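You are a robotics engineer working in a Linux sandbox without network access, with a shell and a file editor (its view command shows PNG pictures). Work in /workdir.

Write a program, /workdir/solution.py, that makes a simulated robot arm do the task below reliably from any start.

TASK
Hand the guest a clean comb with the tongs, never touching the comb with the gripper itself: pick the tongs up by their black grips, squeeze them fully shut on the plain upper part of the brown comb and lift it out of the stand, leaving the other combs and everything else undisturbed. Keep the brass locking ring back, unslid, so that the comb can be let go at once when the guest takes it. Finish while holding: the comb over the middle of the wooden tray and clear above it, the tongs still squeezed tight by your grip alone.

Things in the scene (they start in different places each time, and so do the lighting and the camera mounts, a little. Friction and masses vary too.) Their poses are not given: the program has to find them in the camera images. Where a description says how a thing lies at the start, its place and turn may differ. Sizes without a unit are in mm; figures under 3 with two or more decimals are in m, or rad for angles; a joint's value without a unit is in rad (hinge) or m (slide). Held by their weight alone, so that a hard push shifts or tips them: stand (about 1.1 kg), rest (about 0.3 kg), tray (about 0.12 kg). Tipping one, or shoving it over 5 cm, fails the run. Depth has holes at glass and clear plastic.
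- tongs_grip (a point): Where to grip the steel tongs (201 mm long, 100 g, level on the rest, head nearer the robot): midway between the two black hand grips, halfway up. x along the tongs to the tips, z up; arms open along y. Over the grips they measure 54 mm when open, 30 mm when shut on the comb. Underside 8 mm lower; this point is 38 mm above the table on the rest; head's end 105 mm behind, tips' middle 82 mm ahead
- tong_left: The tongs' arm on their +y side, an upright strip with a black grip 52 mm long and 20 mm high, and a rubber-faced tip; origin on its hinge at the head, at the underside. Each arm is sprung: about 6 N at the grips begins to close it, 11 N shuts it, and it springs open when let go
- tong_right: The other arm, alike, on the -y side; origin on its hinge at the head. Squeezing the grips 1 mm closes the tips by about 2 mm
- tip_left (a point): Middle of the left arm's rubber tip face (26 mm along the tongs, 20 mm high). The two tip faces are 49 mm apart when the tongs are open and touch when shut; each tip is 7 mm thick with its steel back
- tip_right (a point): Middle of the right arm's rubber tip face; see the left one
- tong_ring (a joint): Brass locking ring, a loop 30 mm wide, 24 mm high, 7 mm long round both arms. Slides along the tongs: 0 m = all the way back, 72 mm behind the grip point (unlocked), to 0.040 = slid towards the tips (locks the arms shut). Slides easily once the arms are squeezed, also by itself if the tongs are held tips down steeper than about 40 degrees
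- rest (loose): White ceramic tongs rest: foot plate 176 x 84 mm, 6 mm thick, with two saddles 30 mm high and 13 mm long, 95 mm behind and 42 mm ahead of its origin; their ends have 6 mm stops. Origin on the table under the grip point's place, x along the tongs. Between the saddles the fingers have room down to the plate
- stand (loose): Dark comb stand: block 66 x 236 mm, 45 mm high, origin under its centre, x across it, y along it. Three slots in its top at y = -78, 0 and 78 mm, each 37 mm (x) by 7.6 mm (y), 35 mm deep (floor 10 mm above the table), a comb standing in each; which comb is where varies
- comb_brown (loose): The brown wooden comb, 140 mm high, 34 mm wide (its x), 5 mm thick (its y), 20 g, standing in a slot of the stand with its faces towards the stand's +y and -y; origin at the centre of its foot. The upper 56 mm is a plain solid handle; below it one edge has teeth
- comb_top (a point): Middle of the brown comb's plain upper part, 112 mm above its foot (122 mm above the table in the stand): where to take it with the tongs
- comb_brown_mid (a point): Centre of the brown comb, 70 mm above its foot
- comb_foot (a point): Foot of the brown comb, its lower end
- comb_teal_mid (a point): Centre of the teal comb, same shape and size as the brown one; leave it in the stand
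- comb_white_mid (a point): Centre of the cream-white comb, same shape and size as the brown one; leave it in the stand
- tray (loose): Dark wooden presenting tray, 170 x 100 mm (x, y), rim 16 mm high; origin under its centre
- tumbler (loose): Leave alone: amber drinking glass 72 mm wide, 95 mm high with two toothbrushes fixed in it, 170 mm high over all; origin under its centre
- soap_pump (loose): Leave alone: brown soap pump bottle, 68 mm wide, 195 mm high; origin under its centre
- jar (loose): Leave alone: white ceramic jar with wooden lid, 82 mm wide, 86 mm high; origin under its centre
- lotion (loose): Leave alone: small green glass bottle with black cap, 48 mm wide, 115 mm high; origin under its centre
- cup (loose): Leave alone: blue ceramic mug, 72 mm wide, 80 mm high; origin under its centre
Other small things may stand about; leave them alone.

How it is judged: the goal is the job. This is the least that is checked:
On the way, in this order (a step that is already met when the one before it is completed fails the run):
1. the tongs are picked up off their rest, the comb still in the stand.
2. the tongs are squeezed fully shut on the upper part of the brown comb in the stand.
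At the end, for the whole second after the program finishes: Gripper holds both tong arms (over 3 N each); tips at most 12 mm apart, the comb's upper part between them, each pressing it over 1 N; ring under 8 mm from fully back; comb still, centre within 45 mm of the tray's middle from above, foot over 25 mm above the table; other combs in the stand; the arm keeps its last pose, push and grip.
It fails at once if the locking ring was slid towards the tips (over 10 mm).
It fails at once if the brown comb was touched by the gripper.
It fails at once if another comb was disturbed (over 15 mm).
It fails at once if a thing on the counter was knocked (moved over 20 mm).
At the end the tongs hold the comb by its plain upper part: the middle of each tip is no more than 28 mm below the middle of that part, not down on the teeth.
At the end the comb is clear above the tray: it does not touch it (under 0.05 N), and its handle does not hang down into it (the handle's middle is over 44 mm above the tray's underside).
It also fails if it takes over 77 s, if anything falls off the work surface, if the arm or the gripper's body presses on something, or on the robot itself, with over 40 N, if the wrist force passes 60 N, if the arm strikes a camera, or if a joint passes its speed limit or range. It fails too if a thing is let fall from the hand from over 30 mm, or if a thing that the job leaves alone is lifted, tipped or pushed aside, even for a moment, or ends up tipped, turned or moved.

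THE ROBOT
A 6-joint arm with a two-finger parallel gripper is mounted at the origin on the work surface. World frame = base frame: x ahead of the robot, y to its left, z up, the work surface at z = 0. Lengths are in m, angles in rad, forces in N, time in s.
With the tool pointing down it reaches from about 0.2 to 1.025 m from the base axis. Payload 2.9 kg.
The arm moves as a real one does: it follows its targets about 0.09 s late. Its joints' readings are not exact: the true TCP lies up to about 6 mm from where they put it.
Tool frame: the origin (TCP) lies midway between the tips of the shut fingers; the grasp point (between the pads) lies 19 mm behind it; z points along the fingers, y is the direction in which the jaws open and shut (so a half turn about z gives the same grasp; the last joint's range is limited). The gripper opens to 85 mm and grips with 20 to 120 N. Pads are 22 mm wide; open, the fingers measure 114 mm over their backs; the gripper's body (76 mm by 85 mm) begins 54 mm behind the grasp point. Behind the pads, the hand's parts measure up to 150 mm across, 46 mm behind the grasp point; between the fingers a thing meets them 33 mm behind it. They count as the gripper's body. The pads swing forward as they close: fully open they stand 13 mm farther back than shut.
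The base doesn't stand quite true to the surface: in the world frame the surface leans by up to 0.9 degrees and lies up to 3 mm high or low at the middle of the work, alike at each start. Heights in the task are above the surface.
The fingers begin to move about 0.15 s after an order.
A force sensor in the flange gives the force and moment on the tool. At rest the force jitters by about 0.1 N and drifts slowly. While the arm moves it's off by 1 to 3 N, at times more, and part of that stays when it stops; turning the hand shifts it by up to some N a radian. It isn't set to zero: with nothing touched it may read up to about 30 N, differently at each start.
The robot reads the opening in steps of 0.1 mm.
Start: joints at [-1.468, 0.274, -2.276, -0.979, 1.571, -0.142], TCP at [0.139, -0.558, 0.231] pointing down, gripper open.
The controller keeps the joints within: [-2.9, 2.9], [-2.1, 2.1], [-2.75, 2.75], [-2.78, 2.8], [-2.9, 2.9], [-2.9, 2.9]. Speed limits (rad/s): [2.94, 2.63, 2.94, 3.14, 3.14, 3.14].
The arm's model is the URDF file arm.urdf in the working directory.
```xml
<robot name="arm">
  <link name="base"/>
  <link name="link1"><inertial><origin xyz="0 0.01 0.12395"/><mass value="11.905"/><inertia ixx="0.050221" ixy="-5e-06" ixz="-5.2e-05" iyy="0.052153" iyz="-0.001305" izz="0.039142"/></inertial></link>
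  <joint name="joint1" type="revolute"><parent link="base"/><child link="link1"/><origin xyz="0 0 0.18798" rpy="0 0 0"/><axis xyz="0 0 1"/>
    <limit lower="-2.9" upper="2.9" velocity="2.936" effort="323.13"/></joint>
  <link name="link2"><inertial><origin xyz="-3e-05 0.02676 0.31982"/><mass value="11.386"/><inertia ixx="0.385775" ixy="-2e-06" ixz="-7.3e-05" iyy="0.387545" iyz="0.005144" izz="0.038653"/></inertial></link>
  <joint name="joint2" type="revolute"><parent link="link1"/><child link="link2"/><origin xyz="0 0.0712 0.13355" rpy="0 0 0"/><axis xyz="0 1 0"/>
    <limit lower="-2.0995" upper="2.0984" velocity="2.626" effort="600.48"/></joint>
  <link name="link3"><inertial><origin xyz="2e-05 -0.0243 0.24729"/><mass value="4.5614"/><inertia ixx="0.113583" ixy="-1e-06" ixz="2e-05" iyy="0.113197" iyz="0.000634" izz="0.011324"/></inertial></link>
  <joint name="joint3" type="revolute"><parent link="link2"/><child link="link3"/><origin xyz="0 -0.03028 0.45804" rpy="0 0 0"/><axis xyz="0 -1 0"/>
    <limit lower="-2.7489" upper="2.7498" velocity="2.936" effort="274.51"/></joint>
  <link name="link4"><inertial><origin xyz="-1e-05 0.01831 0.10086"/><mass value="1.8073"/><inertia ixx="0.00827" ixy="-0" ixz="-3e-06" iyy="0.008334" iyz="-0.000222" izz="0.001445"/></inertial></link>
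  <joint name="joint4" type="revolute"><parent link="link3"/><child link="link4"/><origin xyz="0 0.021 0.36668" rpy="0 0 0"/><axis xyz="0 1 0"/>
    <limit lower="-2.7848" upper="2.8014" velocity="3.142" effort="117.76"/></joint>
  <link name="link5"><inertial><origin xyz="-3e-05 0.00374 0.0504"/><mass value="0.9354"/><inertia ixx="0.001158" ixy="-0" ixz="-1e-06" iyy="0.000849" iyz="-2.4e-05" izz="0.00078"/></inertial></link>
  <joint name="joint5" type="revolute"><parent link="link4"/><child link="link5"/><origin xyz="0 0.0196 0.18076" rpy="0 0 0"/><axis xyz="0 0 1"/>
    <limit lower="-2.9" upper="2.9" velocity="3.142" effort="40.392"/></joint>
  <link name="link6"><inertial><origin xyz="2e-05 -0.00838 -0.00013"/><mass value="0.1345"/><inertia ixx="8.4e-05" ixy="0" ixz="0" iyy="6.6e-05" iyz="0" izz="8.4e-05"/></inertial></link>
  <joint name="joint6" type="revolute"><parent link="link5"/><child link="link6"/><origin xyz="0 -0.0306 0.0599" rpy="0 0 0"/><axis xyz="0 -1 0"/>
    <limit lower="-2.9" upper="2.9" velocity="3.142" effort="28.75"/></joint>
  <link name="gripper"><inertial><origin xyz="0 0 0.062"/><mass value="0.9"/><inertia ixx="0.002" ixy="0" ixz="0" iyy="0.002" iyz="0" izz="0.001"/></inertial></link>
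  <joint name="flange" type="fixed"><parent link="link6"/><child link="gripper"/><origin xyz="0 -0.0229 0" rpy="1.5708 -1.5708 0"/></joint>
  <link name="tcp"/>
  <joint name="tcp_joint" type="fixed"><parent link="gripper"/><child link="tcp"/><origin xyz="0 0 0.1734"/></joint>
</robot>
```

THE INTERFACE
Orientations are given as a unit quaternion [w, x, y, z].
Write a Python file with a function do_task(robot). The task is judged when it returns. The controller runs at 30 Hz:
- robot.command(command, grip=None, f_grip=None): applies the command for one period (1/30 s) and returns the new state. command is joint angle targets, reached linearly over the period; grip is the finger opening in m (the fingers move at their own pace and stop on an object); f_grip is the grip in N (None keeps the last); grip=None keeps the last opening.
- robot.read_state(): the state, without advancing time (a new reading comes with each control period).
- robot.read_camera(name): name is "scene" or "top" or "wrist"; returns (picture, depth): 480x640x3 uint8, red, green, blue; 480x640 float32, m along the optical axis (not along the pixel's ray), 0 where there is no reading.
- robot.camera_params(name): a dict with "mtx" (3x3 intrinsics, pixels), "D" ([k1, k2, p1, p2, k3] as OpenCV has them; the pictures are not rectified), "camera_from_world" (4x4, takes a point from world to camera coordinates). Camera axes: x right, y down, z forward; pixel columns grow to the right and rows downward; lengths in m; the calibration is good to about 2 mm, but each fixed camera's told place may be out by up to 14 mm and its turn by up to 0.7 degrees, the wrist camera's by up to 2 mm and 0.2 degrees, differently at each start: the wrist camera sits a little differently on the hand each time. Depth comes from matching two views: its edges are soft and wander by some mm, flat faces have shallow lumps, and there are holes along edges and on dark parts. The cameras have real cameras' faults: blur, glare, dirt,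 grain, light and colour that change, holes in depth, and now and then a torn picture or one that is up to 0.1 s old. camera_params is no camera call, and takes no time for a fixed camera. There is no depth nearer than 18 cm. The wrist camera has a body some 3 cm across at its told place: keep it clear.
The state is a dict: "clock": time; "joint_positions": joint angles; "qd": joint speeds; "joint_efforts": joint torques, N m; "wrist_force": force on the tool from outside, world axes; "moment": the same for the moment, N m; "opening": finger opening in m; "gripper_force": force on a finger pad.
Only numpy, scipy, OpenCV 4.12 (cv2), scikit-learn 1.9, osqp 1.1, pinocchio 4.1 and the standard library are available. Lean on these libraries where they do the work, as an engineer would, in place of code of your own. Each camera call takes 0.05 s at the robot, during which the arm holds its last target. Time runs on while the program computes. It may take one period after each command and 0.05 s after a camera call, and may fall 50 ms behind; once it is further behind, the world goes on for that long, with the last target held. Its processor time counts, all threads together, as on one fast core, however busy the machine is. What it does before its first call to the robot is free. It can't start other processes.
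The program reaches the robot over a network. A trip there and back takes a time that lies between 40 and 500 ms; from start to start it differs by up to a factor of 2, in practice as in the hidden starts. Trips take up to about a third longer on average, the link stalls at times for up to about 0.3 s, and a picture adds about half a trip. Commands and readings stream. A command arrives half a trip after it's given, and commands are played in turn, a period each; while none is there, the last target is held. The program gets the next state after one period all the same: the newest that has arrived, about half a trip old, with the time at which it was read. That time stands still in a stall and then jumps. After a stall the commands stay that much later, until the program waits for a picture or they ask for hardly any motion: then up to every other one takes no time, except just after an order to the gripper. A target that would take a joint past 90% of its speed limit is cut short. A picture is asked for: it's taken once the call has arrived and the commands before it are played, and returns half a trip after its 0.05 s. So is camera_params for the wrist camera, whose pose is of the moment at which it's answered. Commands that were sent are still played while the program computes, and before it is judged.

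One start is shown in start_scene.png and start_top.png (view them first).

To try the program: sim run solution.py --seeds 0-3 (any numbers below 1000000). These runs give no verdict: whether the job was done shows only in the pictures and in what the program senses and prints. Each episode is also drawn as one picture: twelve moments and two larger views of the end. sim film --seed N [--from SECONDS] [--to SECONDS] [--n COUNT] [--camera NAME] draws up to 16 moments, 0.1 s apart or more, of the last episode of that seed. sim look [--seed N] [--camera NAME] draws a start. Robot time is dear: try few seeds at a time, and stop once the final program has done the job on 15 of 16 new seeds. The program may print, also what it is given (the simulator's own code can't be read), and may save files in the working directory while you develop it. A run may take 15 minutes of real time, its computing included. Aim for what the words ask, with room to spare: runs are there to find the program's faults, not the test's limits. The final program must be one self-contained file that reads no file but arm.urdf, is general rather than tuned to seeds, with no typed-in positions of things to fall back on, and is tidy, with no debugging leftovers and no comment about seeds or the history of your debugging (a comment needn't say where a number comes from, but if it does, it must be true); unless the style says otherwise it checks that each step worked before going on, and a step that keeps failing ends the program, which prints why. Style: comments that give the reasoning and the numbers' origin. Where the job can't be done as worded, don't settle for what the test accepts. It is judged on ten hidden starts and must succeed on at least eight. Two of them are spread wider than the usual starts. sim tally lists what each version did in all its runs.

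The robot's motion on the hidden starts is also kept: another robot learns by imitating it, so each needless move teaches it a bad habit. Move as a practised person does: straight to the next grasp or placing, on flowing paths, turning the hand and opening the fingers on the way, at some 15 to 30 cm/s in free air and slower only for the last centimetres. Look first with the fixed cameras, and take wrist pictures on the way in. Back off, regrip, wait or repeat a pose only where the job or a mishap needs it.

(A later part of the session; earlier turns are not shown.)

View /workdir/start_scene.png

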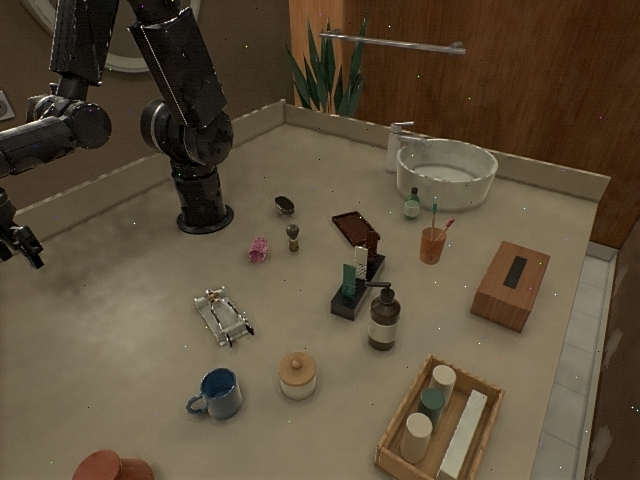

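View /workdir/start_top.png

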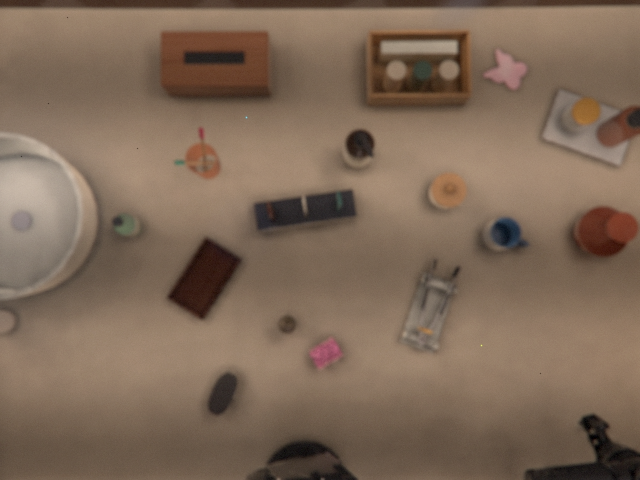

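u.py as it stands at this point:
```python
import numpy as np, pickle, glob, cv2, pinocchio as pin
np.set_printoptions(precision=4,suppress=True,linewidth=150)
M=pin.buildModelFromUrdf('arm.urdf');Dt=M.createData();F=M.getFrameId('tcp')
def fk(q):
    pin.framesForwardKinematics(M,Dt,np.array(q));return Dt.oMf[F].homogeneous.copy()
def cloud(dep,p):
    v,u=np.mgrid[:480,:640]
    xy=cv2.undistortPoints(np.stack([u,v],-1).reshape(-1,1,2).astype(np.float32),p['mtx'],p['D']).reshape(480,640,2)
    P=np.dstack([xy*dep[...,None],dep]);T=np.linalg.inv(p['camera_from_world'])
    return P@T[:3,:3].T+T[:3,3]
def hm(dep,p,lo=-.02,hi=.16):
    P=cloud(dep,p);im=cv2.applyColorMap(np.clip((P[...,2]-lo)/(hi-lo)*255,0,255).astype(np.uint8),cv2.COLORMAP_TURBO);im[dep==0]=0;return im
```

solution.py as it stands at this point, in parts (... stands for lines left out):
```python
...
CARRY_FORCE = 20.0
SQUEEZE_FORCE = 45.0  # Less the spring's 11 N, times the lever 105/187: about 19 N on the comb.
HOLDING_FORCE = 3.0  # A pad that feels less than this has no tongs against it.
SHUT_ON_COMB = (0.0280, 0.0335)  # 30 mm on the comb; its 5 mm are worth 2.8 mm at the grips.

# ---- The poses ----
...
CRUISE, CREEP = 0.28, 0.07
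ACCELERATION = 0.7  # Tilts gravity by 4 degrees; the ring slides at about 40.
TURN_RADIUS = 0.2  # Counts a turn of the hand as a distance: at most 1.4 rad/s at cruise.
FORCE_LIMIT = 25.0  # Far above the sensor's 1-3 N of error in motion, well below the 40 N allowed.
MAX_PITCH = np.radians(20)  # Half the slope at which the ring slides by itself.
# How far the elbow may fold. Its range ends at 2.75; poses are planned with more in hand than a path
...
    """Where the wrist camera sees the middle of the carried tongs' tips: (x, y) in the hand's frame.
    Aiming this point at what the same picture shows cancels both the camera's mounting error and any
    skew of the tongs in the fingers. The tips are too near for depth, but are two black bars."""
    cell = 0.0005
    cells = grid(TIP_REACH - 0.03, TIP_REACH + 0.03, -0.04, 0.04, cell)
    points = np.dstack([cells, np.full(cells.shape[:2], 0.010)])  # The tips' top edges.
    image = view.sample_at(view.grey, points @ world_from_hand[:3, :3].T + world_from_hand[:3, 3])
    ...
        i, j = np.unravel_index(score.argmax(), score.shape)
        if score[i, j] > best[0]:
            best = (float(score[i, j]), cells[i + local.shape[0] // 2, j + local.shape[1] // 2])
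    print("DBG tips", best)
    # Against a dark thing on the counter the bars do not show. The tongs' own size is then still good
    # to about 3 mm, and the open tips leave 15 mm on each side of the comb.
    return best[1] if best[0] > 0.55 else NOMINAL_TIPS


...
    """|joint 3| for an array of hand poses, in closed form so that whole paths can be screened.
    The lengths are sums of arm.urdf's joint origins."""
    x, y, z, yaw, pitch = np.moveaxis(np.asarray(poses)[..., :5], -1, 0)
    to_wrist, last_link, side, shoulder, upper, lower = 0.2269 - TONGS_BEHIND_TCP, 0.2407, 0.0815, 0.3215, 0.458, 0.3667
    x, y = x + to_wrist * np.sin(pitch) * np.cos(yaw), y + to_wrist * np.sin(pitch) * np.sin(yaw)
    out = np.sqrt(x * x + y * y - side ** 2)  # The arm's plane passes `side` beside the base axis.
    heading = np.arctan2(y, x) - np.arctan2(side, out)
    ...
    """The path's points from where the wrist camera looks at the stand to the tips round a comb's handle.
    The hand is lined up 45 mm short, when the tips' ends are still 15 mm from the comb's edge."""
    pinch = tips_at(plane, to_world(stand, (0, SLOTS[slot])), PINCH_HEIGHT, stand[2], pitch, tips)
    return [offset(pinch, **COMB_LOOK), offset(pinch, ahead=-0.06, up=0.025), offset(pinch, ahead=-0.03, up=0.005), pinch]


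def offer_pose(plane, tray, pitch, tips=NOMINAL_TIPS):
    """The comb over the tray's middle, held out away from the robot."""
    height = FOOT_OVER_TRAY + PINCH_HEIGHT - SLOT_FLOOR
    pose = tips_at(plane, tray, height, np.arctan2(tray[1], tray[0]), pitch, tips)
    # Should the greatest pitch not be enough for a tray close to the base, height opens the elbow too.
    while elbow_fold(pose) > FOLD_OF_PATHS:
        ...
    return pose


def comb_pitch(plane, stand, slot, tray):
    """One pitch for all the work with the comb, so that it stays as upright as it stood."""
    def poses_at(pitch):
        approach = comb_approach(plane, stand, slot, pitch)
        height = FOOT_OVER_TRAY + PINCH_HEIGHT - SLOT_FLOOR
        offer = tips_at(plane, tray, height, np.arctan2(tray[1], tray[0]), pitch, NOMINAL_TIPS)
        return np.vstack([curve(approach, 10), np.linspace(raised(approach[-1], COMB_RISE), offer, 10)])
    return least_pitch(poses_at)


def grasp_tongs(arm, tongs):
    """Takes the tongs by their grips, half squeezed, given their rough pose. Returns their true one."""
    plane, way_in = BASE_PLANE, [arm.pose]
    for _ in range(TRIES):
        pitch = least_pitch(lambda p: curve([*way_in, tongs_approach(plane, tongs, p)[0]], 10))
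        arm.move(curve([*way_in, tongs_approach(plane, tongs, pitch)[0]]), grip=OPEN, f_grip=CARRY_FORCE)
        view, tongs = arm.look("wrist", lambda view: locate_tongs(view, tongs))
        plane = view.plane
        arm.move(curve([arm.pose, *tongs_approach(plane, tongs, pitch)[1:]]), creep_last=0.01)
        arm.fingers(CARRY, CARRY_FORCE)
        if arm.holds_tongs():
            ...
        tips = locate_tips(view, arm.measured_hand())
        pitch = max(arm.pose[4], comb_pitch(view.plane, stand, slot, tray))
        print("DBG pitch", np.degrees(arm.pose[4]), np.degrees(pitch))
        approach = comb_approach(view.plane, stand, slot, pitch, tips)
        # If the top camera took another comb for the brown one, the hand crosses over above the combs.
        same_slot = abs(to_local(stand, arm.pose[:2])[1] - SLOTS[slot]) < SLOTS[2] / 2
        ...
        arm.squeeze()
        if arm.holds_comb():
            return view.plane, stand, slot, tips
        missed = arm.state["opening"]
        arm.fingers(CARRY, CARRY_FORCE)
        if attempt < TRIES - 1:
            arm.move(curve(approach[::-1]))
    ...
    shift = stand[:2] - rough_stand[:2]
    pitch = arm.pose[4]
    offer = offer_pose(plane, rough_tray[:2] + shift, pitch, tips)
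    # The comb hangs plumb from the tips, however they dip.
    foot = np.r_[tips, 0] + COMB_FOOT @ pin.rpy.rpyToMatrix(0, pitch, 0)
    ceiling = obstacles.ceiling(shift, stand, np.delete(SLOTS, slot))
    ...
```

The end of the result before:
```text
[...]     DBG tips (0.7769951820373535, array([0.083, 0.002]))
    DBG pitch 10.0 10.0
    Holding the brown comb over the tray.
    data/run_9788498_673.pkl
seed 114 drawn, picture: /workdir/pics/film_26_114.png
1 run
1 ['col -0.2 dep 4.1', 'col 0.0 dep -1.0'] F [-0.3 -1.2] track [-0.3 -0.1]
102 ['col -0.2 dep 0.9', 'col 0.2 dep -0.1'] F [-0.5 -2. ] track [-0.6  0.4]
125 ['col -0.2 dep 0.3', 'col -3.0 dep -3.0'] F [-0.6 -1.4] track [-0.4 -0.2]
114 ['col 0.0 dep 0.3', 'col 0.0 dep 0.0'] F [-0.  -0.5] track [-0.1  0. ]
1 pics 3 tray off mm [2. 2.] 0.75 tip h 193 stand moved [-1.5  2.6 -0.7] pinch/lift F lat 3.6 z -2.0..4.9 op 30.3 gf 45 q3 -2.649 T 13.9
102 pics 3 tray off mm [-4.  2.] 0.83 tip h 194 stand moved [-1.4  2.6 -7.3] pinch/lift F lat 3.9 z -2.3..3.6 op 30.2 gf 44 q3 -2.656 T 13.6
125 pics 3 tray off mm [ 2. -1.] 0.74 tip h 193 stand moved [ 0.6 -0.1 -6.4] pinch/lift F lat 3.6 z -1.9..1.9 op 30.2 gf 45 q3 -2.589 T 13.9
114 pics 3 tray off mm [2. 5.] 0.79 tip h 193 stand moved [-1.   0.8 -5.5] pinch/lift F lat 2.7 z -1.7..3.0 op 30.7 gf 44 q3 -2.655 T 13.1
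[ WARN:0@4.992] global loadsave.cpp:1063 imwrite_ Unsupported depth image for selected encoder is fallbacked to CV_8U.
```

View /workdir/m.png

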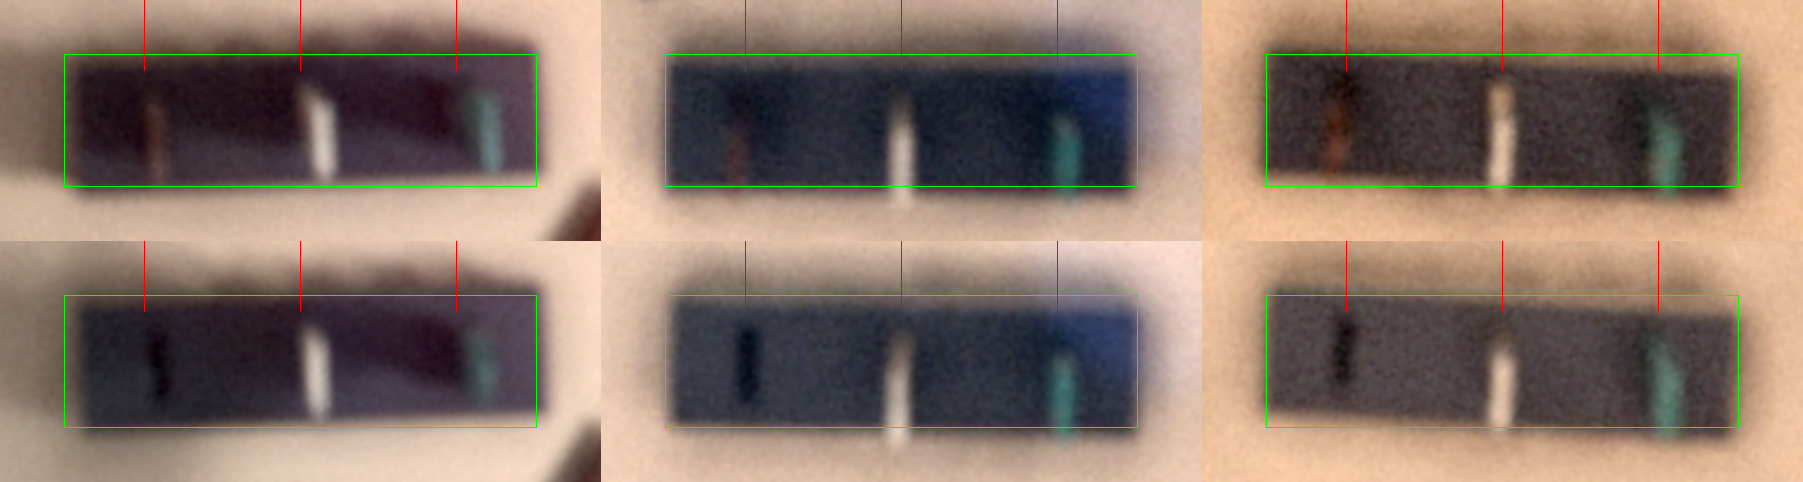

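```bash
cd /workdir; cat > t11.py <<'E'
from u import *
import solution as S,sys
R=[]
for s in sys.argv[1:]:
    d=pickle.load(open(f'data/r{s}.pkl','rb'));P=d['pics']
    mount=np.linalg.inv(d['par']['wrist']['camera_from_world']@fk(d['s0']['joint_positions']));r=[]
    for p in (P[2],P[-3]):
        T=fk(p[2]['joint_positions']);w=S.View(*p[1],d['par']['wrist'],T@mount);H=T@np.linalg.inv(S.Arm.HAND_FROM_TCP)
        g=S.grid(-.01,.11,-.035,.035,.00025);pts=np.dstack([g,0*g[...,0]+.009])@H[:3,:3].T+H[:3,3]
        a=cv2.normalize(w.sample_at(w.picture,pts)[::-1,::-1,::-1].copy(),None,0,255,cv2.NORM_MINMAX).astype(np.uint8)
        a[::4,140]=(0,255,0);r.append(a)
    R.append(np.vstack(r))
cv2.imwrite('m.png',np.hstack(R))
E
python3 t11.py 1 3 102 125 114 107 2
```

View /workdir/m.png

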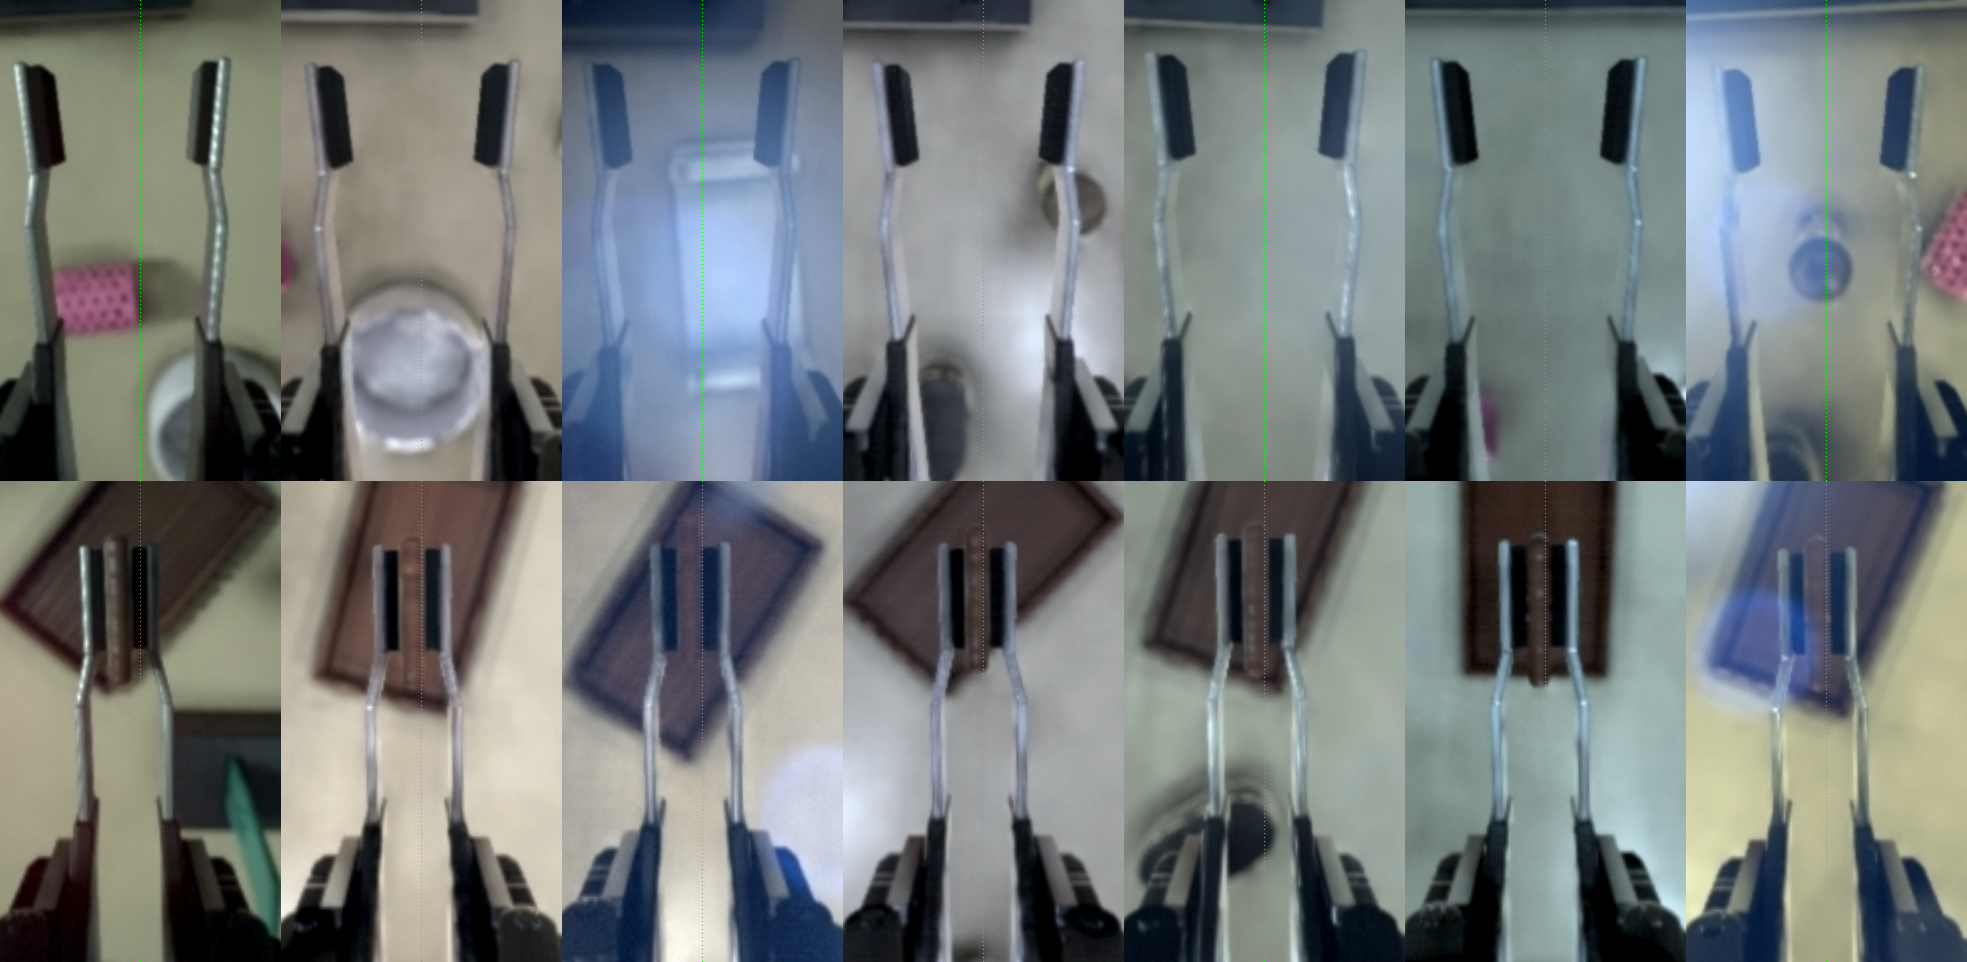

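```bash
cd /workdir; python3 - <<'E'
s=open('solution.py').read()
def rep(a,b):
    global s
    assert s.count(a)==1,a
    s=s.replace(a,b)
def between(a,b,new):
    global s
    i=s.index(a);j=s.index(b,i);s=s[:i]+new+s[j:]
between("    cell = 0.0005\n","    print(\"DBG tips",'''    def detail(image):  # Takes out what varies slowly, such as glare.
        return (image - cv2.GaussianBlur(image, (0, 0), 0.005 / cell)).astype(np.float32)

    cell = 0.0005
    cells = grid(TIP_REACH - 0.026, TIP_REACH + 0.026, -0.038, 0.038, cell)  # 8 mm of search each way.
    points = np.dstack([cells, np.full(cells.shape[:2], 0.010)])  # The tips' top edges.
    image = detail(view.sample_at(view.grey, points @ world_from_hand[:3, :3].T + world_from_hand[:3, 3]))
    local = grid(-0.018, 0.018, -0.030, 0.030, cell)
    best = (-1.0, None)
    for gap in np.arange(0.032, 0.041, 0.002):  # About 36 mm at CARRY.
        # Each arm is swung about the hinge, 187 mm behind the tips.
        folded = np.dstack([local[..., 0], np.abs(local[..., 1]) - gap / 2 * (1 + local[..., 0] / 0.187)])
        template = detail(1 - box(folded, (0.026, 0.005), 0.002, (0, 0.0015)))
        score = cv2.matchTemplate(image, template, cv2.TM_CCOEFF_NORMED)
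        i, j = np.unravel_index(score.argmax(), score.shape)
        if score[i, j] > best[0]:
            best = (float(score[i, j]), cells[i + local.shape[0] // 2, j + local.shape[1] // 2])
''')
rep("to about 3 mm, and","to about 4 mm, and")
rep("best[0] > 0.55","best[0] > 0.5")
rep("SHUT_ON_COMB = (0.0280, 0.0335)  # 30 mm on the comb; its 5 mm are worth 2.8 mm at the grips.",
    "SHUT_ON_COMB = (0.0288, 0.0335)  # The grips measure 30 mm on the comb, and 2.8 mm less on nothing.")
rep("FORCE_LIMIT = 25.0  # Far above the sensor's 1-3 N of error in motion, well below the 40 N allowed.",
'''# Below the 40 N allowed, and above the 15 N or so that vanish as the tongs leave the rest: closing pads
# swing forward and so press them on to it.
FORCE_LIMIT = 30.0''')
between("    height = FOOT_OVER_TRAY + PINCH_HEIGHT - SLOT_FLOOR\n    pose =","def comb_pitch",'''    height = FOOT_OVER_TRAY + PINCH_HEIGHT - SLOT_FLOOR
    return tips_at(plane, tray, height, np.arctan2(tray[1], tray[0]), pitch, tips)


''')
between("        height = FOOT_OVER_TRAY + PINCH_HEIGHT - SLOT_FLOOR\n        offer","    return least_pitch(poses_at)",'''        carry = np.linspace(raised(approach[-1], COMB_RISE), offer_pose(plane, tray, pitch), 10)
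        return np.vstack([curve(approach, 10), carry])
''')
rep('''    # The comb hangs plumb''','''    while elbow_fold(offer) > FOLD_OF_PATHS:  # Where the greatest pitch is too little, height helps too.
        offer = raised(offer, 0.01)
    # The comb hangs plumb''')
rep('''    return [offset(pinch, **COMB_LOOK), offset(pinch, ahead=-0.06, up=0.025), offset(pinch, ahead=-0.03, up=0.005), pinch]''',
'''    return [offset(pinch, **COMB_LOOK), offset(pinch, ahead=-0.06, up=0.025),
            offset(pinch, ahead=-0.03, up=0.005), pinch]''')
rep('''    to_wrist, last_link, side, shoulder, upper, lower = 0.2269 - TONGS_BEHIND_TCP, 0.2407, 0.0815, 0.3215, 0.458, 0.3667
''','''    to_wrist, last_link, upper, lower = 0.2269 - TONGS_BEHIND_TCP, 0.2407, 0.458, 0.3667
    shoulder, side = 0.3215, 0.0815
''')
open('solution.py','w').write(s)
E
cat > t12.py <<'E'
from u import *
import solution as S,sys
for s in sys.argv[1:]:
    d=pickle.load(open(f'data/r{s}.pkl','rb'));p=d['pics'][2]
    mount=np.linalg.inv(d['par']['wrist']['camera_from_world']@fk(d['s0']['joint_positions']))
    T=fk(p[2]['joint_positions']);S.locate_tips(S.View(*p[1],d['par']['wrist'],T@mount),T@np.linalg.inv(S.Arm.HAND_FROM_TCP))
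E
python3 t12.py 0 1 2 3 8 102 107 114 125
sed -i '/print("DBG/d' solution.py
python3 - <<'E'
s=open('solution.py').read()
s=s.replace("    for _ in range(TRIES):\n        pitch = least","    for _ in range(TRIES):\n        print('tongs try',_)\n        pitch = least")
s=s.replace("        plane = view.plane\n","        plane = view.plane + (0,0,0.035*(_==0))\n")
s=s.replace("approach = comb_approach(view.plane, stand, slot, pitch, tips)","approach = comb_approach(view.plane+(0,0,0.05*(attempt==0)), stand, slot, pitch, tips)")
s=s.replace('''        missed = arm.state["opening"]\n''','''        missed = arm.state["opening"];print("missed",missed)\n''')
open('fault.py','w').write(s)
E
sim run fault.py --seeds 5; cat solution.py
```

```text
DBG tips (0.8400614261627197, array([0.083 , 0.0015]))
DBG tips (0.7668713331222534, array([0.0815, 0.004 ]))
DBG tips (0.835995078086853, array([0.08  , 0.0015]))
DBG tips (0.8590293526649475, array([0.081, 0.002]))
DBG tips (0.8175600171089172, array([0.0815, 0.003 ]))
DBG tips (0.7234763503074646, array([0.0815, 0.0025]))
DBG tips (0.8689460754394531, array([0.082 , 0.0015]))
DBG tips (0.8450230360031128, array([0.083, 0.002]))
DBG tips (0.8617407083511353, array([0.0815, 0.001 ]))
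seed 5: ran (23.89 s, 0.67 s of it while the program computed)
  peaks (forces smoothed over 0.04 s; joint_speed as a share of its limit): {'wrist_N': 11.44, 'joint_speed': 0.41}
  printed:
    tongs try 0
    tongs try 1
    missed 0.027664
    Holding the brown comb over the tray.
seed 5 drawn, picture: /workdir/pics/film_27_5.png
1 run
"""Hand over the brown comb with the tongs.

The top camera finds the tongs, the comb stand and the tray to 2-3 cm. One wrist picture on the way in
to the tongs, and one on the way in to the comb, bring that down to a millimetre or two. The hand points
down, camera side towards the tips, so the tongs are level and their ring has no cause to slide; only
near the base, where the elbow cannot fold any further, are the tips dipped a little. The tongs are
carried half squeezed, by finger position: the gripper's weakest grip (20 N) is more than the 11 N that
shuts them.

Units are m, rad, N and s. Sizes of things are those of the task description unless a comment says
otherwise. A thing's pose is (x, y, yaw) on the counter; a height is measured from the counter.
"""
from collections import deque
from itertools import permutations, product

import cv2
import numpy as np
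import pinocchio as pin
from scipy.interpolate import BSpline
from scipy.ndimage import gaussian_filter1d, map_coordinates
from scipy.optimize import least_squares, minimize
from scipy.spatial import cKDTree

cv2.setNumThreads(1)  # All threads' time is charged, so more of them gain nothing.

# ---- The things ----
TONGS_HEIGHT = 0.038  # Of the grip point, on the rest.
TIP_REACH = 0.082  # From the grip point to the middle of the tips.
NOMINAL_TIPS = np.array([TIP_REACH, 0.0])
STAND_SIZE, STAND_HEIGHT = (0.066, 0.236), 0.045
SLOTS = (-0.078, 0.0, 0.078)
SLOT_FLOOR, COMB_TOP = 0.010, 0.150
TRAY_SIZE = (0.170, 0.100)
# Centre lines of the open tongs' +y half seen from above, as measured in wrist depth pictures:
# head and rear arm, ring, grip, front arm, tip.
TONGS_LINES = (
    ((-0.101, 0.002), (-0.092, 0.004)), ((-0.092, 0.004), (-0.026, 0.0185)),
    ((-0.072, 0.0), (-0.072, 0.013)),
    ((-0.024, 0.0212), (0.024, 0.025)),
    ((0.026, 0.0255), (0.055, 0.0287)), ((0.055, 0.0287), (0.066, 0.028)),
    ((0.069, 0.0262), (0.093, 0.029)),
)

# ---- The grip ----
# The pads' middle is 19 mm behind the TCP and some 3 mm more when half open, so with this figure the
# tongs sit just below the pads' middle, and the fingertips stay 17 mm above the rest's plate.
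TONGS_BEHIND_TCP = 0.018
OPEN = 0.074  # 10 mm of room on each side of the 54 mm grips.
CARRY = 0.047  # 7 mm of squeeze: the spring presses about 7 N on each pad, the tips stay 36 mm apart.
CARRY_FORCE = 20.0
SQUEEZE_FORCE = 45.0  # Less the spring's 11 N, times the lever 105/187: about 19 N on the comb.
HOLDING_FORCE = 3.0  # A pad that feels less than this has no tongs against it.
SHUT_ON_COMB = (0.0288, 0.0335)  # The grips measure 30 mm on the comb, and 2.8 mm less on nothing.

# ---- The poses ----
# Wrist pictures are taken short of and above each grasp: there the thing is ahead of the fingers in
# the picture and beyond the 18 cm within which there is no depth.
TONGS_LOOK = dict(ahead=-0.07, up=0.122)
COMB_LOOK = dict(ahead=-0.092, up=0.084)
PINCH_HEIGHT = 0.126  # The plain handle spans 94 to 150 mm; just above its middle, to be off the teeth.
TONGS_RISE = 0.025  # Straight up before going on: well clear of the saddles' 6 mm stops.
COMB_RISE = 0.055  # Likewise: the foot 20 mm above the 35 mm deep slot.
BASE_PLANE = np.zeros(3)  # z = 0 is within about 1 cm of the counter: good enough for poses in free air.
FOOT_OVER_TRAY = 0.075  # Far above the 16 mm rim, and it puts the hand above the other combs.

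# ---- The motion ----
PERIOD = 1 / 30
CRUISE, CREEP = 0.28, 0.07
ACCELERATION = 0.7  # Tilts gravity by 4 degrees; the ring slides at about 40.
TURN_RADIUS = 0.2  # Counts a turn of the hand as a distance: at most 1.4 rad/s at cruise.
# Below the 40 N allowed, and above the 15 N or so that vanish as the tongs leave the rest: closing pads
# swing forward and so press them on to it.
FORCE_LIMIT = 30.0
MAX_PITCH = np.radians(20)  # Half the slope at which the ring slides by itself.
# How far the elbow may fold. Its range ends at 2.75; poses are planned with more in hand than a path
# between them needs, and that leaves room for the arm's overshoot.
FOLD_OF_POSES, FOLD_OF_PATHS = 2.66, 2.69
TRIES = 3


class Failure(Exception):
    """A step has failed for good."""


# ======================================== Plane geometry ========================================

def rot2(yaw):
    c, s = np.cos(yaw), np.sin(yaw)
    return np.array([[c, -s], [s, c]])


def to_world(pose, local):
    return np.asarray(local) @ rot2(pose[2]).T + pose[:2]


def to_local(pose, world):
    return (np.asarray(world) - pose[:2]) @ rot2(pose[2])


def grid(x0, x1, y0, y1, cell):
    """Cell centres, indexed [x, y]."""
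    xs, ys = np.arange(x0, x1 + cell / 2, cell), np.arange(y0, y1 + cell / 2, cell)
    return np.stack(np.meshgrid(xs, ys, indexing="ij"), -1)


def box(xy, size, soft, centre=(0.0, 0.0)):
    """1 inside a rectangle and 0 outside, with an edge `soft` wide."""
    return np.clip((np.array(size) / 2 - np.abs(xy - centre)) / soft + 0.5, 0, 1).prod(-1)


_half = np.vstack([np.linspace(a, b, int(np.hypot(*np.subtract(a, b)) / 0.0003)) for a, b in TONGS_LINES])
TONGS_SKELETON = cKDTree(np.vstack([_half, _half * (1, -1)]))


def tongs_shape(xy, soft):
    """What stands 30 mm or more high: the tongs and, a little lower, the rest's two saddles."""
    distance = TONGS_SKELETON.query(xy, distance_upper_bound=0.02)[0]
    arms = np.clip((0.004 - distance) / soft + 0.5, 0, 1)
    saddles = box(xy, (0.013, 0.084), soft, (-0.095, 0)) + box(xy, (0.013, 0.084), soft, (0.042, 0))
    return np.maximum(arms, 0.7 * saddles)


def stand_shape(xy, soft):
    return box(xy, STAND_SIZE, soft)


def tray_shape(xy, soft):
    return box(xy, TRAY_SIZE, soft)


class Finder:
    """Finds a flat shape, at any of the given yaws, in a map by normalised correlation."""

    def __init__(self, shape, window, cell, yaws):
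        self.margin = int(np.hypot(*window) / 2 / cell) + 1
        r = self.margin * cell
        self.templates = []
        for yaw in yaws:
            xy = grid(-r, r, -r, r, cell) @ rot2(yaw)
            weight = box(xy, window, cell)
            template = shape(xy, 2 * cell)
            template = (template - np.average(template, weights=weight)) * weight
            template /= np.linalg.norm(template)
            self.templates.append((yaw, template.astype(np.float32), weight.astype(np.float32)))

    def find(self, image, cells):
        """The best match: (correlation, pose in the frame of `cells`)."""
        best = (-1.0, None)
        for yaw, template, weight in self.templates:
            total, squares = (cv2.matchTemplate(m, weight, cv2.TM_CCORR) for m in (image, image * image))
            # The floor of 0.05 under the spread keeps bare counter from matching through its noise.
            spread = np.maximum(squares - total ** 2 / weight.sum(), 0) + weight.sum() * 0.05 ** 2
            score = cv2.matchTemplate(image, template, cv2.TM_CCORR) / np.sqrt(spread)
            i, j = np.unravel_index(score.argmax(), score.shape)
            if score[i, j] > best[0]:
                best = (float(score[i, j]), np.r_[cells[i + self.margin, j + self.margin], yaw])
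        return best


# Half a turn covers the symmetric stand and tray. The tongs' head is nearer the robot, so they point
# anywhere but back at it.
# Each window takes in some 15 mm of bare counter round the thing.
HALF_TURN, NEAR_YAWS = np.radians(np.arange(-90, 90, 6)), np.radians(np.arange(-12, 13, 3))
TOP_CELL, WRIST_CELL = 0.005, 0.003
TONGS_FINDER = Finder(tongs_shape, (0.23, 0.11), TOP_CELL, np.radians(np.arange(-120, 121, 6)))
STAND_FINDER = Finder(stand_shape, (0.096, 0.266), TOP_CELL, HALF_TURN)
TRAY_FINDER = Finder(tray_shape, (0.20, 0.13), TOP_CELL, HALF_TURN)
NEAR_TONGS_FINDER = Finder(tongs_shape, (0.23, 0.11), WRIST_CELL, NEAR_YAWS)
NEAR_STAND_FINDER = Finder(stand_shape, (0.096, 0.266), WRIST_CELL, NEAR_YAWS)


# ============================================ Seeing ============================================

class View:
    """A colour and depth picture, with the counter's plane fitted to it."""

    def __init__(self, picture, depth, params, world_from_camera):
        self.picture = picture.astype(np.float32)
        self.grey = cv2.cvtColor(self.picture, cv2.COLOR_RGB2GRAY)
        self.focal, self.centre = np.diag(params["mtx"])[:2], np.asarray(params["mtx"])[:2, 2]
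        self.k1 = params["D"][0]  # The only distortion term that these cameras have, and a small one.
        self.world_from_camera = world_from_camera
        v, u = np.ogrid[:depth.shape[0], :depth.shape[1]]
        x, y = (u - self.centre[0]) / self.focal[0], (v - self.centre[1]) / self.focal[1]
        scale = depth / (1 + self.k1 * (x * x + y * y))
        self.points = cv2.transform(np.stack([x * scale, y * scale, depth], -1, dtype=np.float32),
                                    world_from_camera[:3])
        self.valid = depth > 0
        self.plane = self._fit_counter()
        self.height = np.where(self.valid, self.points[..., 2] - self.surface(self.points), 0).astype(np.float32)

    def _fit_counter(self):
        """z = a x + b y + c. Heights above this are free of the base's lean and the camera's tilt."""
        p = self.points[::6, ::6][self.valid[::6, ::6]]
        p = p[np.abs(p[:, 2]) < 0.05]
        if len(p) < 300:
            raise Failure("the counter does not show in the depth picture")
        a = np.c_[p[:, :2], np.ones(len(p))]
        plane = np.array([0, 0, np.median(p[:, 2])])
        for band in (0.02, 0.012, 0.008, 0.005, 0.004, 0.003):
            near = np.abs(a @ plane - p[:, 2]) < band
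            plane = np.linalg.lstsq(a[near], p[near, 2], rcond=None)[0]
        return plane

    def surface(self, xy):
        return xy[..., :2] @ self.plane[:2] + self.plane[2]

    def sample_at(self, image, points):
        """What `image` shows at a 2-D array of world points."""
        p = (points - self.world_from_camera[:3, 3]) @ self.world_from_camera[:3, :3]
        n = p[..., :2] / p[..., 2:]
        uv = n * (1 + self.k1 * (n ** 2).sum(-1, keepdims=True)) * self.focal + self.centre
        return cv2.remap(image.astype(np.float32, copy=False), uv.astype(np.float32), None,
                         cv2.INTER_LINEAR, borderMode=cv2.BORDER_REPLICATE)

    def sample(self, image, xy, height):
        """What `image` shows at `height` over the points xy: a map that is true to scale at that height."""
        return self.sample_at(image, np.dstack([xy, self.surface(xy) + height]))

    def smooth_height(self):
        """Heights with the grain averaged out and small holes closed."""
        weight = cv2.GaussianBlur(self.valid.astype(np.float32), (0, 0), 1)
        return cv2.GaussianBlur(self.height, (0, 0), 1) / np.maximum(weight, 1e-3)


def survey(top):
    """Rough poses of (tongs, stand, tray) from the top camera."""
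    cells = grid(0.08, 0.95, -0.72, 0.72, TOP_CELL)  # What the camera sees of the arm's reach.
    height = top.smooth_height()
    # Darkness is taken against the counter nearby (a median over some 40 cm), whatever the lighting.
    small = cv2.resize(top.grey, None, fx=1 / 8, fy=1 / 8, interpolation=cv2.INTER_AREA).astype(np.uint8)
    counter = cv2.resize(cv2.medianBlur(small, 21), None, fx=8, fy=8) + 1.0
    dark = np.clip(2 * (1 - cv2.GaussianBlur(top.grey, (0, 0), 1) / counter), 0, 1)
    # Stand and tray are both dark; the stand is 45 mm high, the tray 16 mm at most. On dark things
    # the depth may be missing, which counts against neither.
    missing = cv2.blur((~top.valid).astype(np.float32), (5, 5)) > 0.8
    high = np.where(missing, 1, np.clip(height / 0.03, 0, 1))
    low = np.clip((0.035 - height) / 0.015, 0, 1)
    poses = []
    for name, finder, image, level, least in (
            ("tongs", TONGS_FINDER, np.clip(height / 0.035, 0, 1.5), TONGS_HEIGHT, 0.55),
            ("comb stand", STAND_FINDER, dark * high, STAND_HEIGHT, 0.55),
            ("tray", TRAY_FINDER, dark * low, 0.012, 0.65)):
        score, pose = finder.find(top.sample(image, cells, level), cells)
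        if score < least:
            raise Failure(f"the top camera does not show the {name} (match {score:.2f})")
        poses.append(pose)
    tongs, stand, tray = poses
    if stand[:2] @ rot2(stand[2])[:, 0] < 0:  # The tongs go in along the stand's x, from the robot's side.
        stand[2] -= np.copysign(np.pi, stand[2])
    return tongs, stand, tray


def find_near(view, finder, image, level, rough):
    """Corrects a rough pose by up to 45 mm and 12 degrees, more than the top camera can be out."""
    r = finder.margin * WRIST_CELL + 0.045
    cells = grid(-r, r, -r, r, WRIST_CELL)
    found = finder.find(view.sample(image, to_world(rough, cells), level), cells)[1]
    return np.r_[to_world(rough, found[:2]), rough[2] + found[2]]


def locate_tongs(view, rough):
    """The tongs' pose: their centre lines fitted to the depth points that stand above the saddles."""
    start = find_near(view, NEAR_TONGS_FINDER, np.clip(view.smooth_height() / 0.035, 0, 1.5), 0.042, rough)
    points = view.points[(view.height > 0.041) & (view.height < 0.056)][:, :2]  # Tops at 46 to 50 mm.
    points = points[TONGS_SKELETON.query(to_local(start, points), distance_upper_bound=0.02)[0] < 0.01]
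    if len(points) < 200:
        raise Failure("the wrist camera does not show the tongs")
    pose = least_squares(lambda p: TONGS_SKELETON.query(to_local(p, points))[0], start, loss="soft_l1",
                         f_scale=0.003, x_scale=(1, 1, 10), diff_step=1e-4, max_nfev=25).x
    seen = np.mean(cKDTree(to_local(pose, points)).query(TONGS_SKELETON.data[::8])[0] < 0.003)
    if seen < 0.6:
        raise Failure(f"only {seen:.0%} of the tongs' outline shows in the wrist picture")
    return pose


def locate_stand(view, rough):
    """The stand's pose: the rectangle that takes in the most of its top face and the least counter."""
    on_top = view.valid & (np.abs(view.height - STAND_HEIGHT) < 0.006)
    below = view.valid & (view.height < STAND_HEIGHT - 0.006)
    evidence = on_top.astype(np.float32) - below  # Holes, and combs in the way, say nothing.
    start = find_near(view, NEAR_STAND_FINDER, evidence, STAND_HEIGHT, rough)
    cells = grid(-0.05, 0.05, -0.135, 0.135, 0.001)
< truncated lines 302-459 >
... MAX_PITCH, 11)
    return next((p for p in pitches if elbow_fold(poses_at(p)).max() < FOLD_OF_POSES), MAX_PITCH)


def curve(points, samples=300):
    """A smooth path from the first pose to the last that rounds off the corners between."""
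    degree = min(2, len(points) - 1)
    knots = np.r_[[0] * degree, np.linspace(0, 1, len(points) - degree + 1), [1] * degree]
    return BSpline(knots, np.array(points), degree)(np.linspace(0, 1, samples))


def timed(path, creep_first, creep_last):
    """One pose per control period along a path, slow over its first and last stretch."""
    metric = path[:, :5] * (1, 1, 1, TURN_RADIUS, TURN_RADIUS)
    along = np.r_[0, np.cumsum(np.linalg.norm(np.diff(metric, axis=0), axis=1) + 1e-9)]
    s, ds = np.linspace(0, along[-1], 200, retstep=True)
    even = np.column_stack([np.interp(s, along, column) for column in metric.T])
    bend = np.linalg.norm(np.gradient(np.gradient(even, ds, axis=0), ds, axis=0), axis=1)
    limit = np.minimum(CRUISE, np.sqrt(ACCELERATION / (bend + 1e-6)))
    limit[(s < creep_first) | (s > s[-1] - creep_last)] = CREEP
    limit[[0, -1]] = 0
    # The fastest speed from which every limit, ahead or behind, is within the allowed acceleration.
    speed = np.sqrt((limit ** 2 + 2 * ACCELERATION * np.abs(s[:, None] - s)).min(1))
    clock = np.r_[0, np.cumsum(2 * ds / (speed[1:] + speed[:-1]))]
    progress = np.interp(np.arange(0, clock[-1] + PERIOD, PERIOD), clock, s)
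    progress = np.convolve(np.pad(progress, 4, mode="edge"), np.ones(5) / 5, "valid")[1:]  # Eases the jerk.
    return np.column_stack([np.interp(progress, along, column) for column in path.T])


def carry_path(start, goal, rise, body, ceiling):
    """The shortest arc to `goal` that goes straight up by `rise` and then keeps `body` clear of things,
    by going over or round them, and stays within the arm's reach."""
    lifted = raised(start, rise)
    # The curve leaves the straight line midway between two of its points, here at `lifted`.
    lift = [start, raised(lifted, -0.015), raised(lifted, 0.015)]
    backwards = np.r_[-rot2(start[3])[:, 0], np.zeros(5)]
    arcs = []
    for extra, (climb, descent), back in product(np.arange(0, 0.15, 0.02), ARC_SHAPES, (0, 0.04, 0.08, -0.04)):
        first = lifted + climb * (goal - lifted) + back * backwards
        last = goal + descent * (lifted - goal) + back * backwards / 2
        first[2] = last[2] = max(lifted[2] + 0.02, goal[2]) + extra
        first[4] = last[4] = goal[4]
        arcs.append([*lift, first, last, goal])
    paths = curve(np.swapaxes(arcs, 0, 1), 50)  # Indexed [sample, arc, coordinate].
    cos, sin = np.cos(paths[..., 4:5]), np.sin(paths[..., 4:5])
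    ahead, z = body[:, 0] * cos + body[:, 2] * sin, paths[..., 2:3] + body[:, 2] * cos - body[:, 0] * sin
    cos, sin = np.cos(paths[..., 3:4]), np.sin(paths[..., 3:4])
    xy = paths[..., None, :2] + np.stack([ahead * cos - body[:, 1] * sin, ahead * sin + body[:, 1] * cos], -1)
    # Rising beside a thing is harmless; only sideways travel at too low a height counts against an arc,
    # and heavily: 10 mm too low for 10 mm is as bad as a detour of 20 cm.
    too_low = np.maximum(ceiling(xy) - z, 0).max(-1)[1:]
    sideways = np.linalg.norm(np.diff(xy, axis=0), axis=-1).max(-1)
    length = np.linalg.norm(np.diff(paths[..., :3], axis=0), axis=-1)
    overfolded = np.maximum(elbow_fold(paths).max(0) - FOLD_OF_PATHS, 0)
    return curve(arcs[((length + 2000 * too_low * sideways).sum(0) + 100 * overfolded).argmin()])


class Arm:
    """The robot, moved in hand poses."""
    JOINT_RANGE = np.array([2.9, 2.1, 2.75, 2.78, 2.9, 2.9]) - 0.025
    HAND_FROM_TCP = pin.SE3(np.diag([1.0, -1.0, -1.0]), np.array([0, 0, -TONGS_BEHIND_TCP])).homogeneous

    def __init__(self, robot):
        self.model = pin.buildModelFromUrdf("arm.urdf")
        self.data, self.tcp = self.model.createData(), self.model.getFrameId("tcp")
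        self.robot, self.state = robot, robot.read_state()
        self.joints = np.array(self.state["joint_positions"])
        hand = self.measured_hand()
        self.pose = np.r_[hand[:3, 3], np.arctan2(hand[1, 0], hand[0, 0]), 0, -hand[:2, 2] / hand[2, 2]]
        # The wrist camera's mount is asked for once, at rest: that saves a network trip per picture.
        self.wrist = robot.camera_params("wrist")
        self.hand_from_camera = np.linalg.inv(self.wrist["camera_from_world"] @ hand)

    def _tcp(self, joints):
        pin.framesForwardKinematics(self.model, self.data, joints)
        return self.data.oMf[self.tcp]

    def measured_hand(self):
        return self._tcp(np.array(self.state["joint_positions"])).homogeneous @ np.linalg.inv(self.HAND_FROM_TCP)

    def _aim(self, pose):
        """Sets the joint targets, by Newton's method from the last ones, which keeps the arm's posture."""
        goal, joints = pin.SE3(hand_frame(pose) @ self.HAND_FROM_TCP), self.joints
        for _ in range(10):
            error = pin.log(self._tcp(joints).actInv(goal)).vector
            if np.abs(error).max() < 1e-5 and (np.abs(joints) < self.JOINT_RANGE).all():
                self.pose, self.joints = pose, joints
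                return
            jacobian = pin.computeFrameJacobian(self.model, self.data, joints, self.tcp)
            joints = joints + np.linalg.solve(jacobian, error)
        raise Failure(f"the arm cannot reach {np.round(pose[:3], 3)}")

    def hold(self, seconds, **grip):
        for _ in range(round(seconds / PERIOD)):
            self.state = self.robot.command(self.joints, **grip)
            grip = {}

    def move(self, path, creep_first=0.0, creep_last=0.0, **grip):
        """Follows a path, and stops if the hand runs into something."""
        # The sensor's zero shifts as the hand turns, so a reading is compared with that of a second before.
        recent = deque([np.array(self.state["wrist_force"])], maxlen=round(1 / PERIOD))
        for pose in timed(path, creep_first, creep_last):
            self._aim(pose)
            self.hold(PERIOD, **grip)
            grip = {}
            recent.append(np.array(self.state["wrist_force"]))
            force = np.linalg.norm(recent[-1] - recent[0])
            if force > FORCE_LIMIT:
                raise Failure(f"the hand ran into something ({force:.0f} N)")

    def fingers(self, opening, force, done=None):
        """Orders the fingers to an opening, and waits until readings have shown them there (or `done`)
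        for 0.1 s. The readings' own clock is used, since it stands still when the link stalls."""
        done = done or (lambda state: abs(state["opening"] - opening) < 0.001)
        self.hold(PERIOD, grip=opening, f_grip=force)
        since = self.state["clock"]
        for _ in range(round(2.5 / PERIOD)):  # Far longer than the slowest trip, a stall and the move.
            self.hold(PERIOD)
            if not done(self.state):
                since = self.state["clock"]
            elif self.state["clock"] - since > 0.1:
                return

    def squeeze(self):
        """Shuts the tongs. At the fingers' own pace the tips would hit the comb at over 25 cm/s and jolt
        the stand, so the fingers are led to the comb over 0.4 s before they are told to bear down."""
        for opening in np.linspace(CARRY, SHUT_ON_COMB[0], 13)[1:]:
            self.hold(PERIOD, grip=opening, f_grip=CARRY_FORCE)
        self.fingers(0.0, SQUEEZE_FORCE, done=lambda state: state["gripper_force"] > SQUEEZE_FORCE * 0.8)

    def holds_tongs(self):
        return self.state["gripper_force"] > HOLDING_FORCE and abs(self.state["opening"] - CARRY) < 0.003

    def holds_comb(self):
        low, high = SHUT_ON_COMB
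        return low < self.state["opening"] < high and self.state["gripper_force"] > SQUEEZE_FORCE / 2

    def look(self, camera, interpret):
        """Takes a picture and interprets it; a picture that makes no sense is taken again."""
        if camera == "wrist":
            self.hold(0.2)  # The arm is 0.09 s late and a picture up to 0.1 s old.
        for attempt in range(TRIES):
            picture, depth = self.robot.read_camera(camera)
            self.state = self.robot.read_state()
            if camera == "wrist":
                params, placement = self.wrist, self.measured_hand() @ self.hand_from_camera
            else:
                params = self.robot.camera_params(camera)
                placement = np.linalg.inv(params["camera_from_world"])
            try:
                view = View(picture, depth, params, placement)
                return view, interpret(view)
            except Failure:
                if attempt == TRIES - 1:
                    raise


# =========================================== The job ===========================================

def tongs_approach(plane, tongs, pitch):
    """The path's points from where the wrist camera looks at the tongs down to the grasp. The hand is
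    lined up before the fingertips, 18 mm below its pose, come level with the grips' top, 10 mm above."""
    grasp = hand_pose(plane, tongs[:2], TONGS_HEIGHT, tongs[2])
    look = offset(hand_pose(plane, tongs[:2], TONGS_HEIGHT, tongs[2], pitch), **TONGS_LOOK)
    return [look, raised(grasp, 0.06), raised(grasp, 0.02), grasp]


def tips_at(plane, xy, height, yaw, pitch, tips):
    """The hand pose that puts `tips`, an (x, y) in the hand's frame, at the given place."""
    return offset(hand_pose(plane, xy, height, yaw, pitch), ahead=-tips[0], left=-tips[1])


def comb_approach(plane, stand, slot, pitch, tips=NOMINAL_TIPS):
    """The path's points from where the wrist camera looks at the stand to the tips round a comb's handle.
    The hand is lined up 45 mm short, when the tips' ends are still 15 mm from the comb's edge."""
    pinch = tips_at(plane, to_world(stand, (0, SLOTS[slot])), PINCH_HEIGHT, stand[2], pitch, tips)
    return [offset(pinch, **COMB_LOOK), offset(pinch, ahead=-0.06, up=0.025),
            offset(pinch, ahead=-0.03, up=0.005), pinch]


def offer_pose(plane, tray, pitch, tips=NOMINAL_TIPS):
    """The comb over the tray's middle, held out away from the robot."""
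    height = FOOT_OVER_TRAY + PINCH_HEIGHT - SLOT_FLOOR
    return tips_at(plane, tray, height, np.arctan2(tray[1], tray[0]), pitch, tips)


def comb_pitch(plane, stand, slot, tray):
    """One pitch for all the work with the comb, so that it stays as upright as it stood."""
    def poses_at(pitch):
        approach = comb_approach(plane, stand, slot, pitch)
        carry = np.linspace(raised(approach[-1], COMB_RISE), offer_pose(plane, tray, pitch), 10)
        return np.vstack([curve(approach, 10), carry])
    return least_pitch(poses_at)


def grasp_tongs(arm, tongs):
    """Takes the tongs by their grips, half squeezed, given their rough pose. Returns their true one."""
    plane, way_in = BASE_PLANE, [arm.pose]
    for _ in range(TRIES):
        pitch = least_pitch(lambda p: curve([*way_in, tongs_approach(plane, tongs, p)[0]], 10))
        arm.move(curve([*way_in, tongs_approach(plane, tongs, pitch)[0]]), grip=OPEN, f_grip=CARRY_FORCE)
        view, tongs = arm.look("wrist", lambda view: locate_tongs(view, tongs))
        plane = view.plane
        arm.move(curve([arm.pose, *tongs_approach(plane, tongs, pitch)[1:]]), creep_last=0.01)
        arm.fingers(CARRY, CARRY_FORCE)
        if arm.holds_tongs():
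            return tongs
        arm.fingers(OPEN, CARRY_FORCE)
        way_in = [arm.pose, raised(arm.pose, 0.08)]
    raise Failure("the fingers keep closing without feeling the tongs")


def pinch_comb(arm, rough, top_scores, tray):
    """From the pose that looks at the stand, shuts the tongs on the brown comb.
    Returns the counter's plane, the stand's pose, the slot, and the tips' place in the hand."""
    def interpret(view):
        stand = locate_stand(view, rough)
        scores = top_scores + brown_scores(view, stand)  # Glare seldom spoils both cameras' pictures.
        if np.diff(np.sort(scores))[-1] < 0.3:  # A clear picture alone gives a lead of 1 to 2.
            raise Failure("the brown comb cannot be told from the others")
        return stand, int(scores.argmax())

    for attempt in range(TRIES):
        view, (stand, slot) = arm.look("wrist", interpret)
        if not arm.holds_tongs():
            raise Failure("the tongs have slipped out of the fingers")
        tips = locate_tips(view, arm.measured_hand())
        pitch = max(arm.pose[4], comb_pitch(view.plane, stand, slot, tray))
        approach = comb_approach(view.plane, stand, slot, pitch, tips)
        # If the top camera took another comb for the brown one, the hand crosses over above the combs.
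        same_slot = abs(to_local(stand, arm.pose[:2])[1] - SLOTS[slot]) < SLOTS[2] / 2
        arm.move(curve([arm.pose, *(approach[1:] if same_slot else approach)]), creep_last=0.01)
        arm.squeeze()
        if arm.holds_comb():
            return view.plane, stand, slot, tips
        missed = arm.state["opening"]
        arm.fingers(CARRY, CARRY_FORCE)
        if attempt < TRIES - 1:
            arm.move(curve(approach[::-1]))
    raise Failure(f"the tongs do not shut on the comb (grips {missed * 1000:.1f} mm apart)")


def hand_over_comb(robot):
    arm = Arm(robot)
    top, (rough_tongs, rough_stand, rough_tray) = arm.look("top", survey)
    obstacles = Obstacles(top, rough_tongs, rough_stand)
    top_scores = brown_scores(top, rough_stand)

    tongs = grasp_tongs(arm, rough_tongs)

    # The top camera's error is nearly the same shift everywhere, so each close look corrects the rest.
    shift = tongs[:2] - rough_tongs[:2]
    stand, tray = rough_stand + np.r_[shift, 0], rough_tray[:2] + shift
    slot = top_scores.argmax()
    look = comb_approach(BASE_PLANE, stand, slot, comb_pitch(BASE_PLANE, stand, slot, tray))[0]
    ceiling = obstacles.ceiling(shift, stand, SLOTS)
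    arm.move(carry_path(arm.pose, look, TONGS_RISE, TONGS_BODY, ceiling), creep_first=0.005)

    plane, stand, slot, tips = pinch_comb(arm, stand, top_scores, tray)

    shift = stand[:2] - rough_stand[:2]
    pitch = arm.pose[4]
    offer = offer_pose(plane, rough_tray[:2] + shift, pitch, tips)
    while elbow_fold(offer) > FOLD_OF_PATHS:  # Where the greatest pitch is too little, height helps too.
        offer = raised(offer, 0.01)
    # The comb hangs plumb from the tips, however they dip.
    foot = np.r_[tips, 0] + COMB_FOOT @ pin.rpy.rpyToMatrix(0, pitch, 0)
    ceiling = obstacles.ceiling(shift, stand, np.delete(SLOTS, slot))
    arm.move(carry_path(arm.pose, offer, COMB_RISE, np.vstack([TONGS_BODY, foot]), ceiling), creep_first=0.015)
    arm.hold(0.7)  # Outlasts a slow trip, so that the reading is of the arm over the tray.
    if not arm.holds_comb():
        raise Failure("the comb has slipped out of the tongs")


def do_task(robot):
    try:
        hand_over_comb(robot)
        print("Holding the brown comb over the tray.")
    except Failure as failure:
        print(f"Stopped: {failure}.")
```

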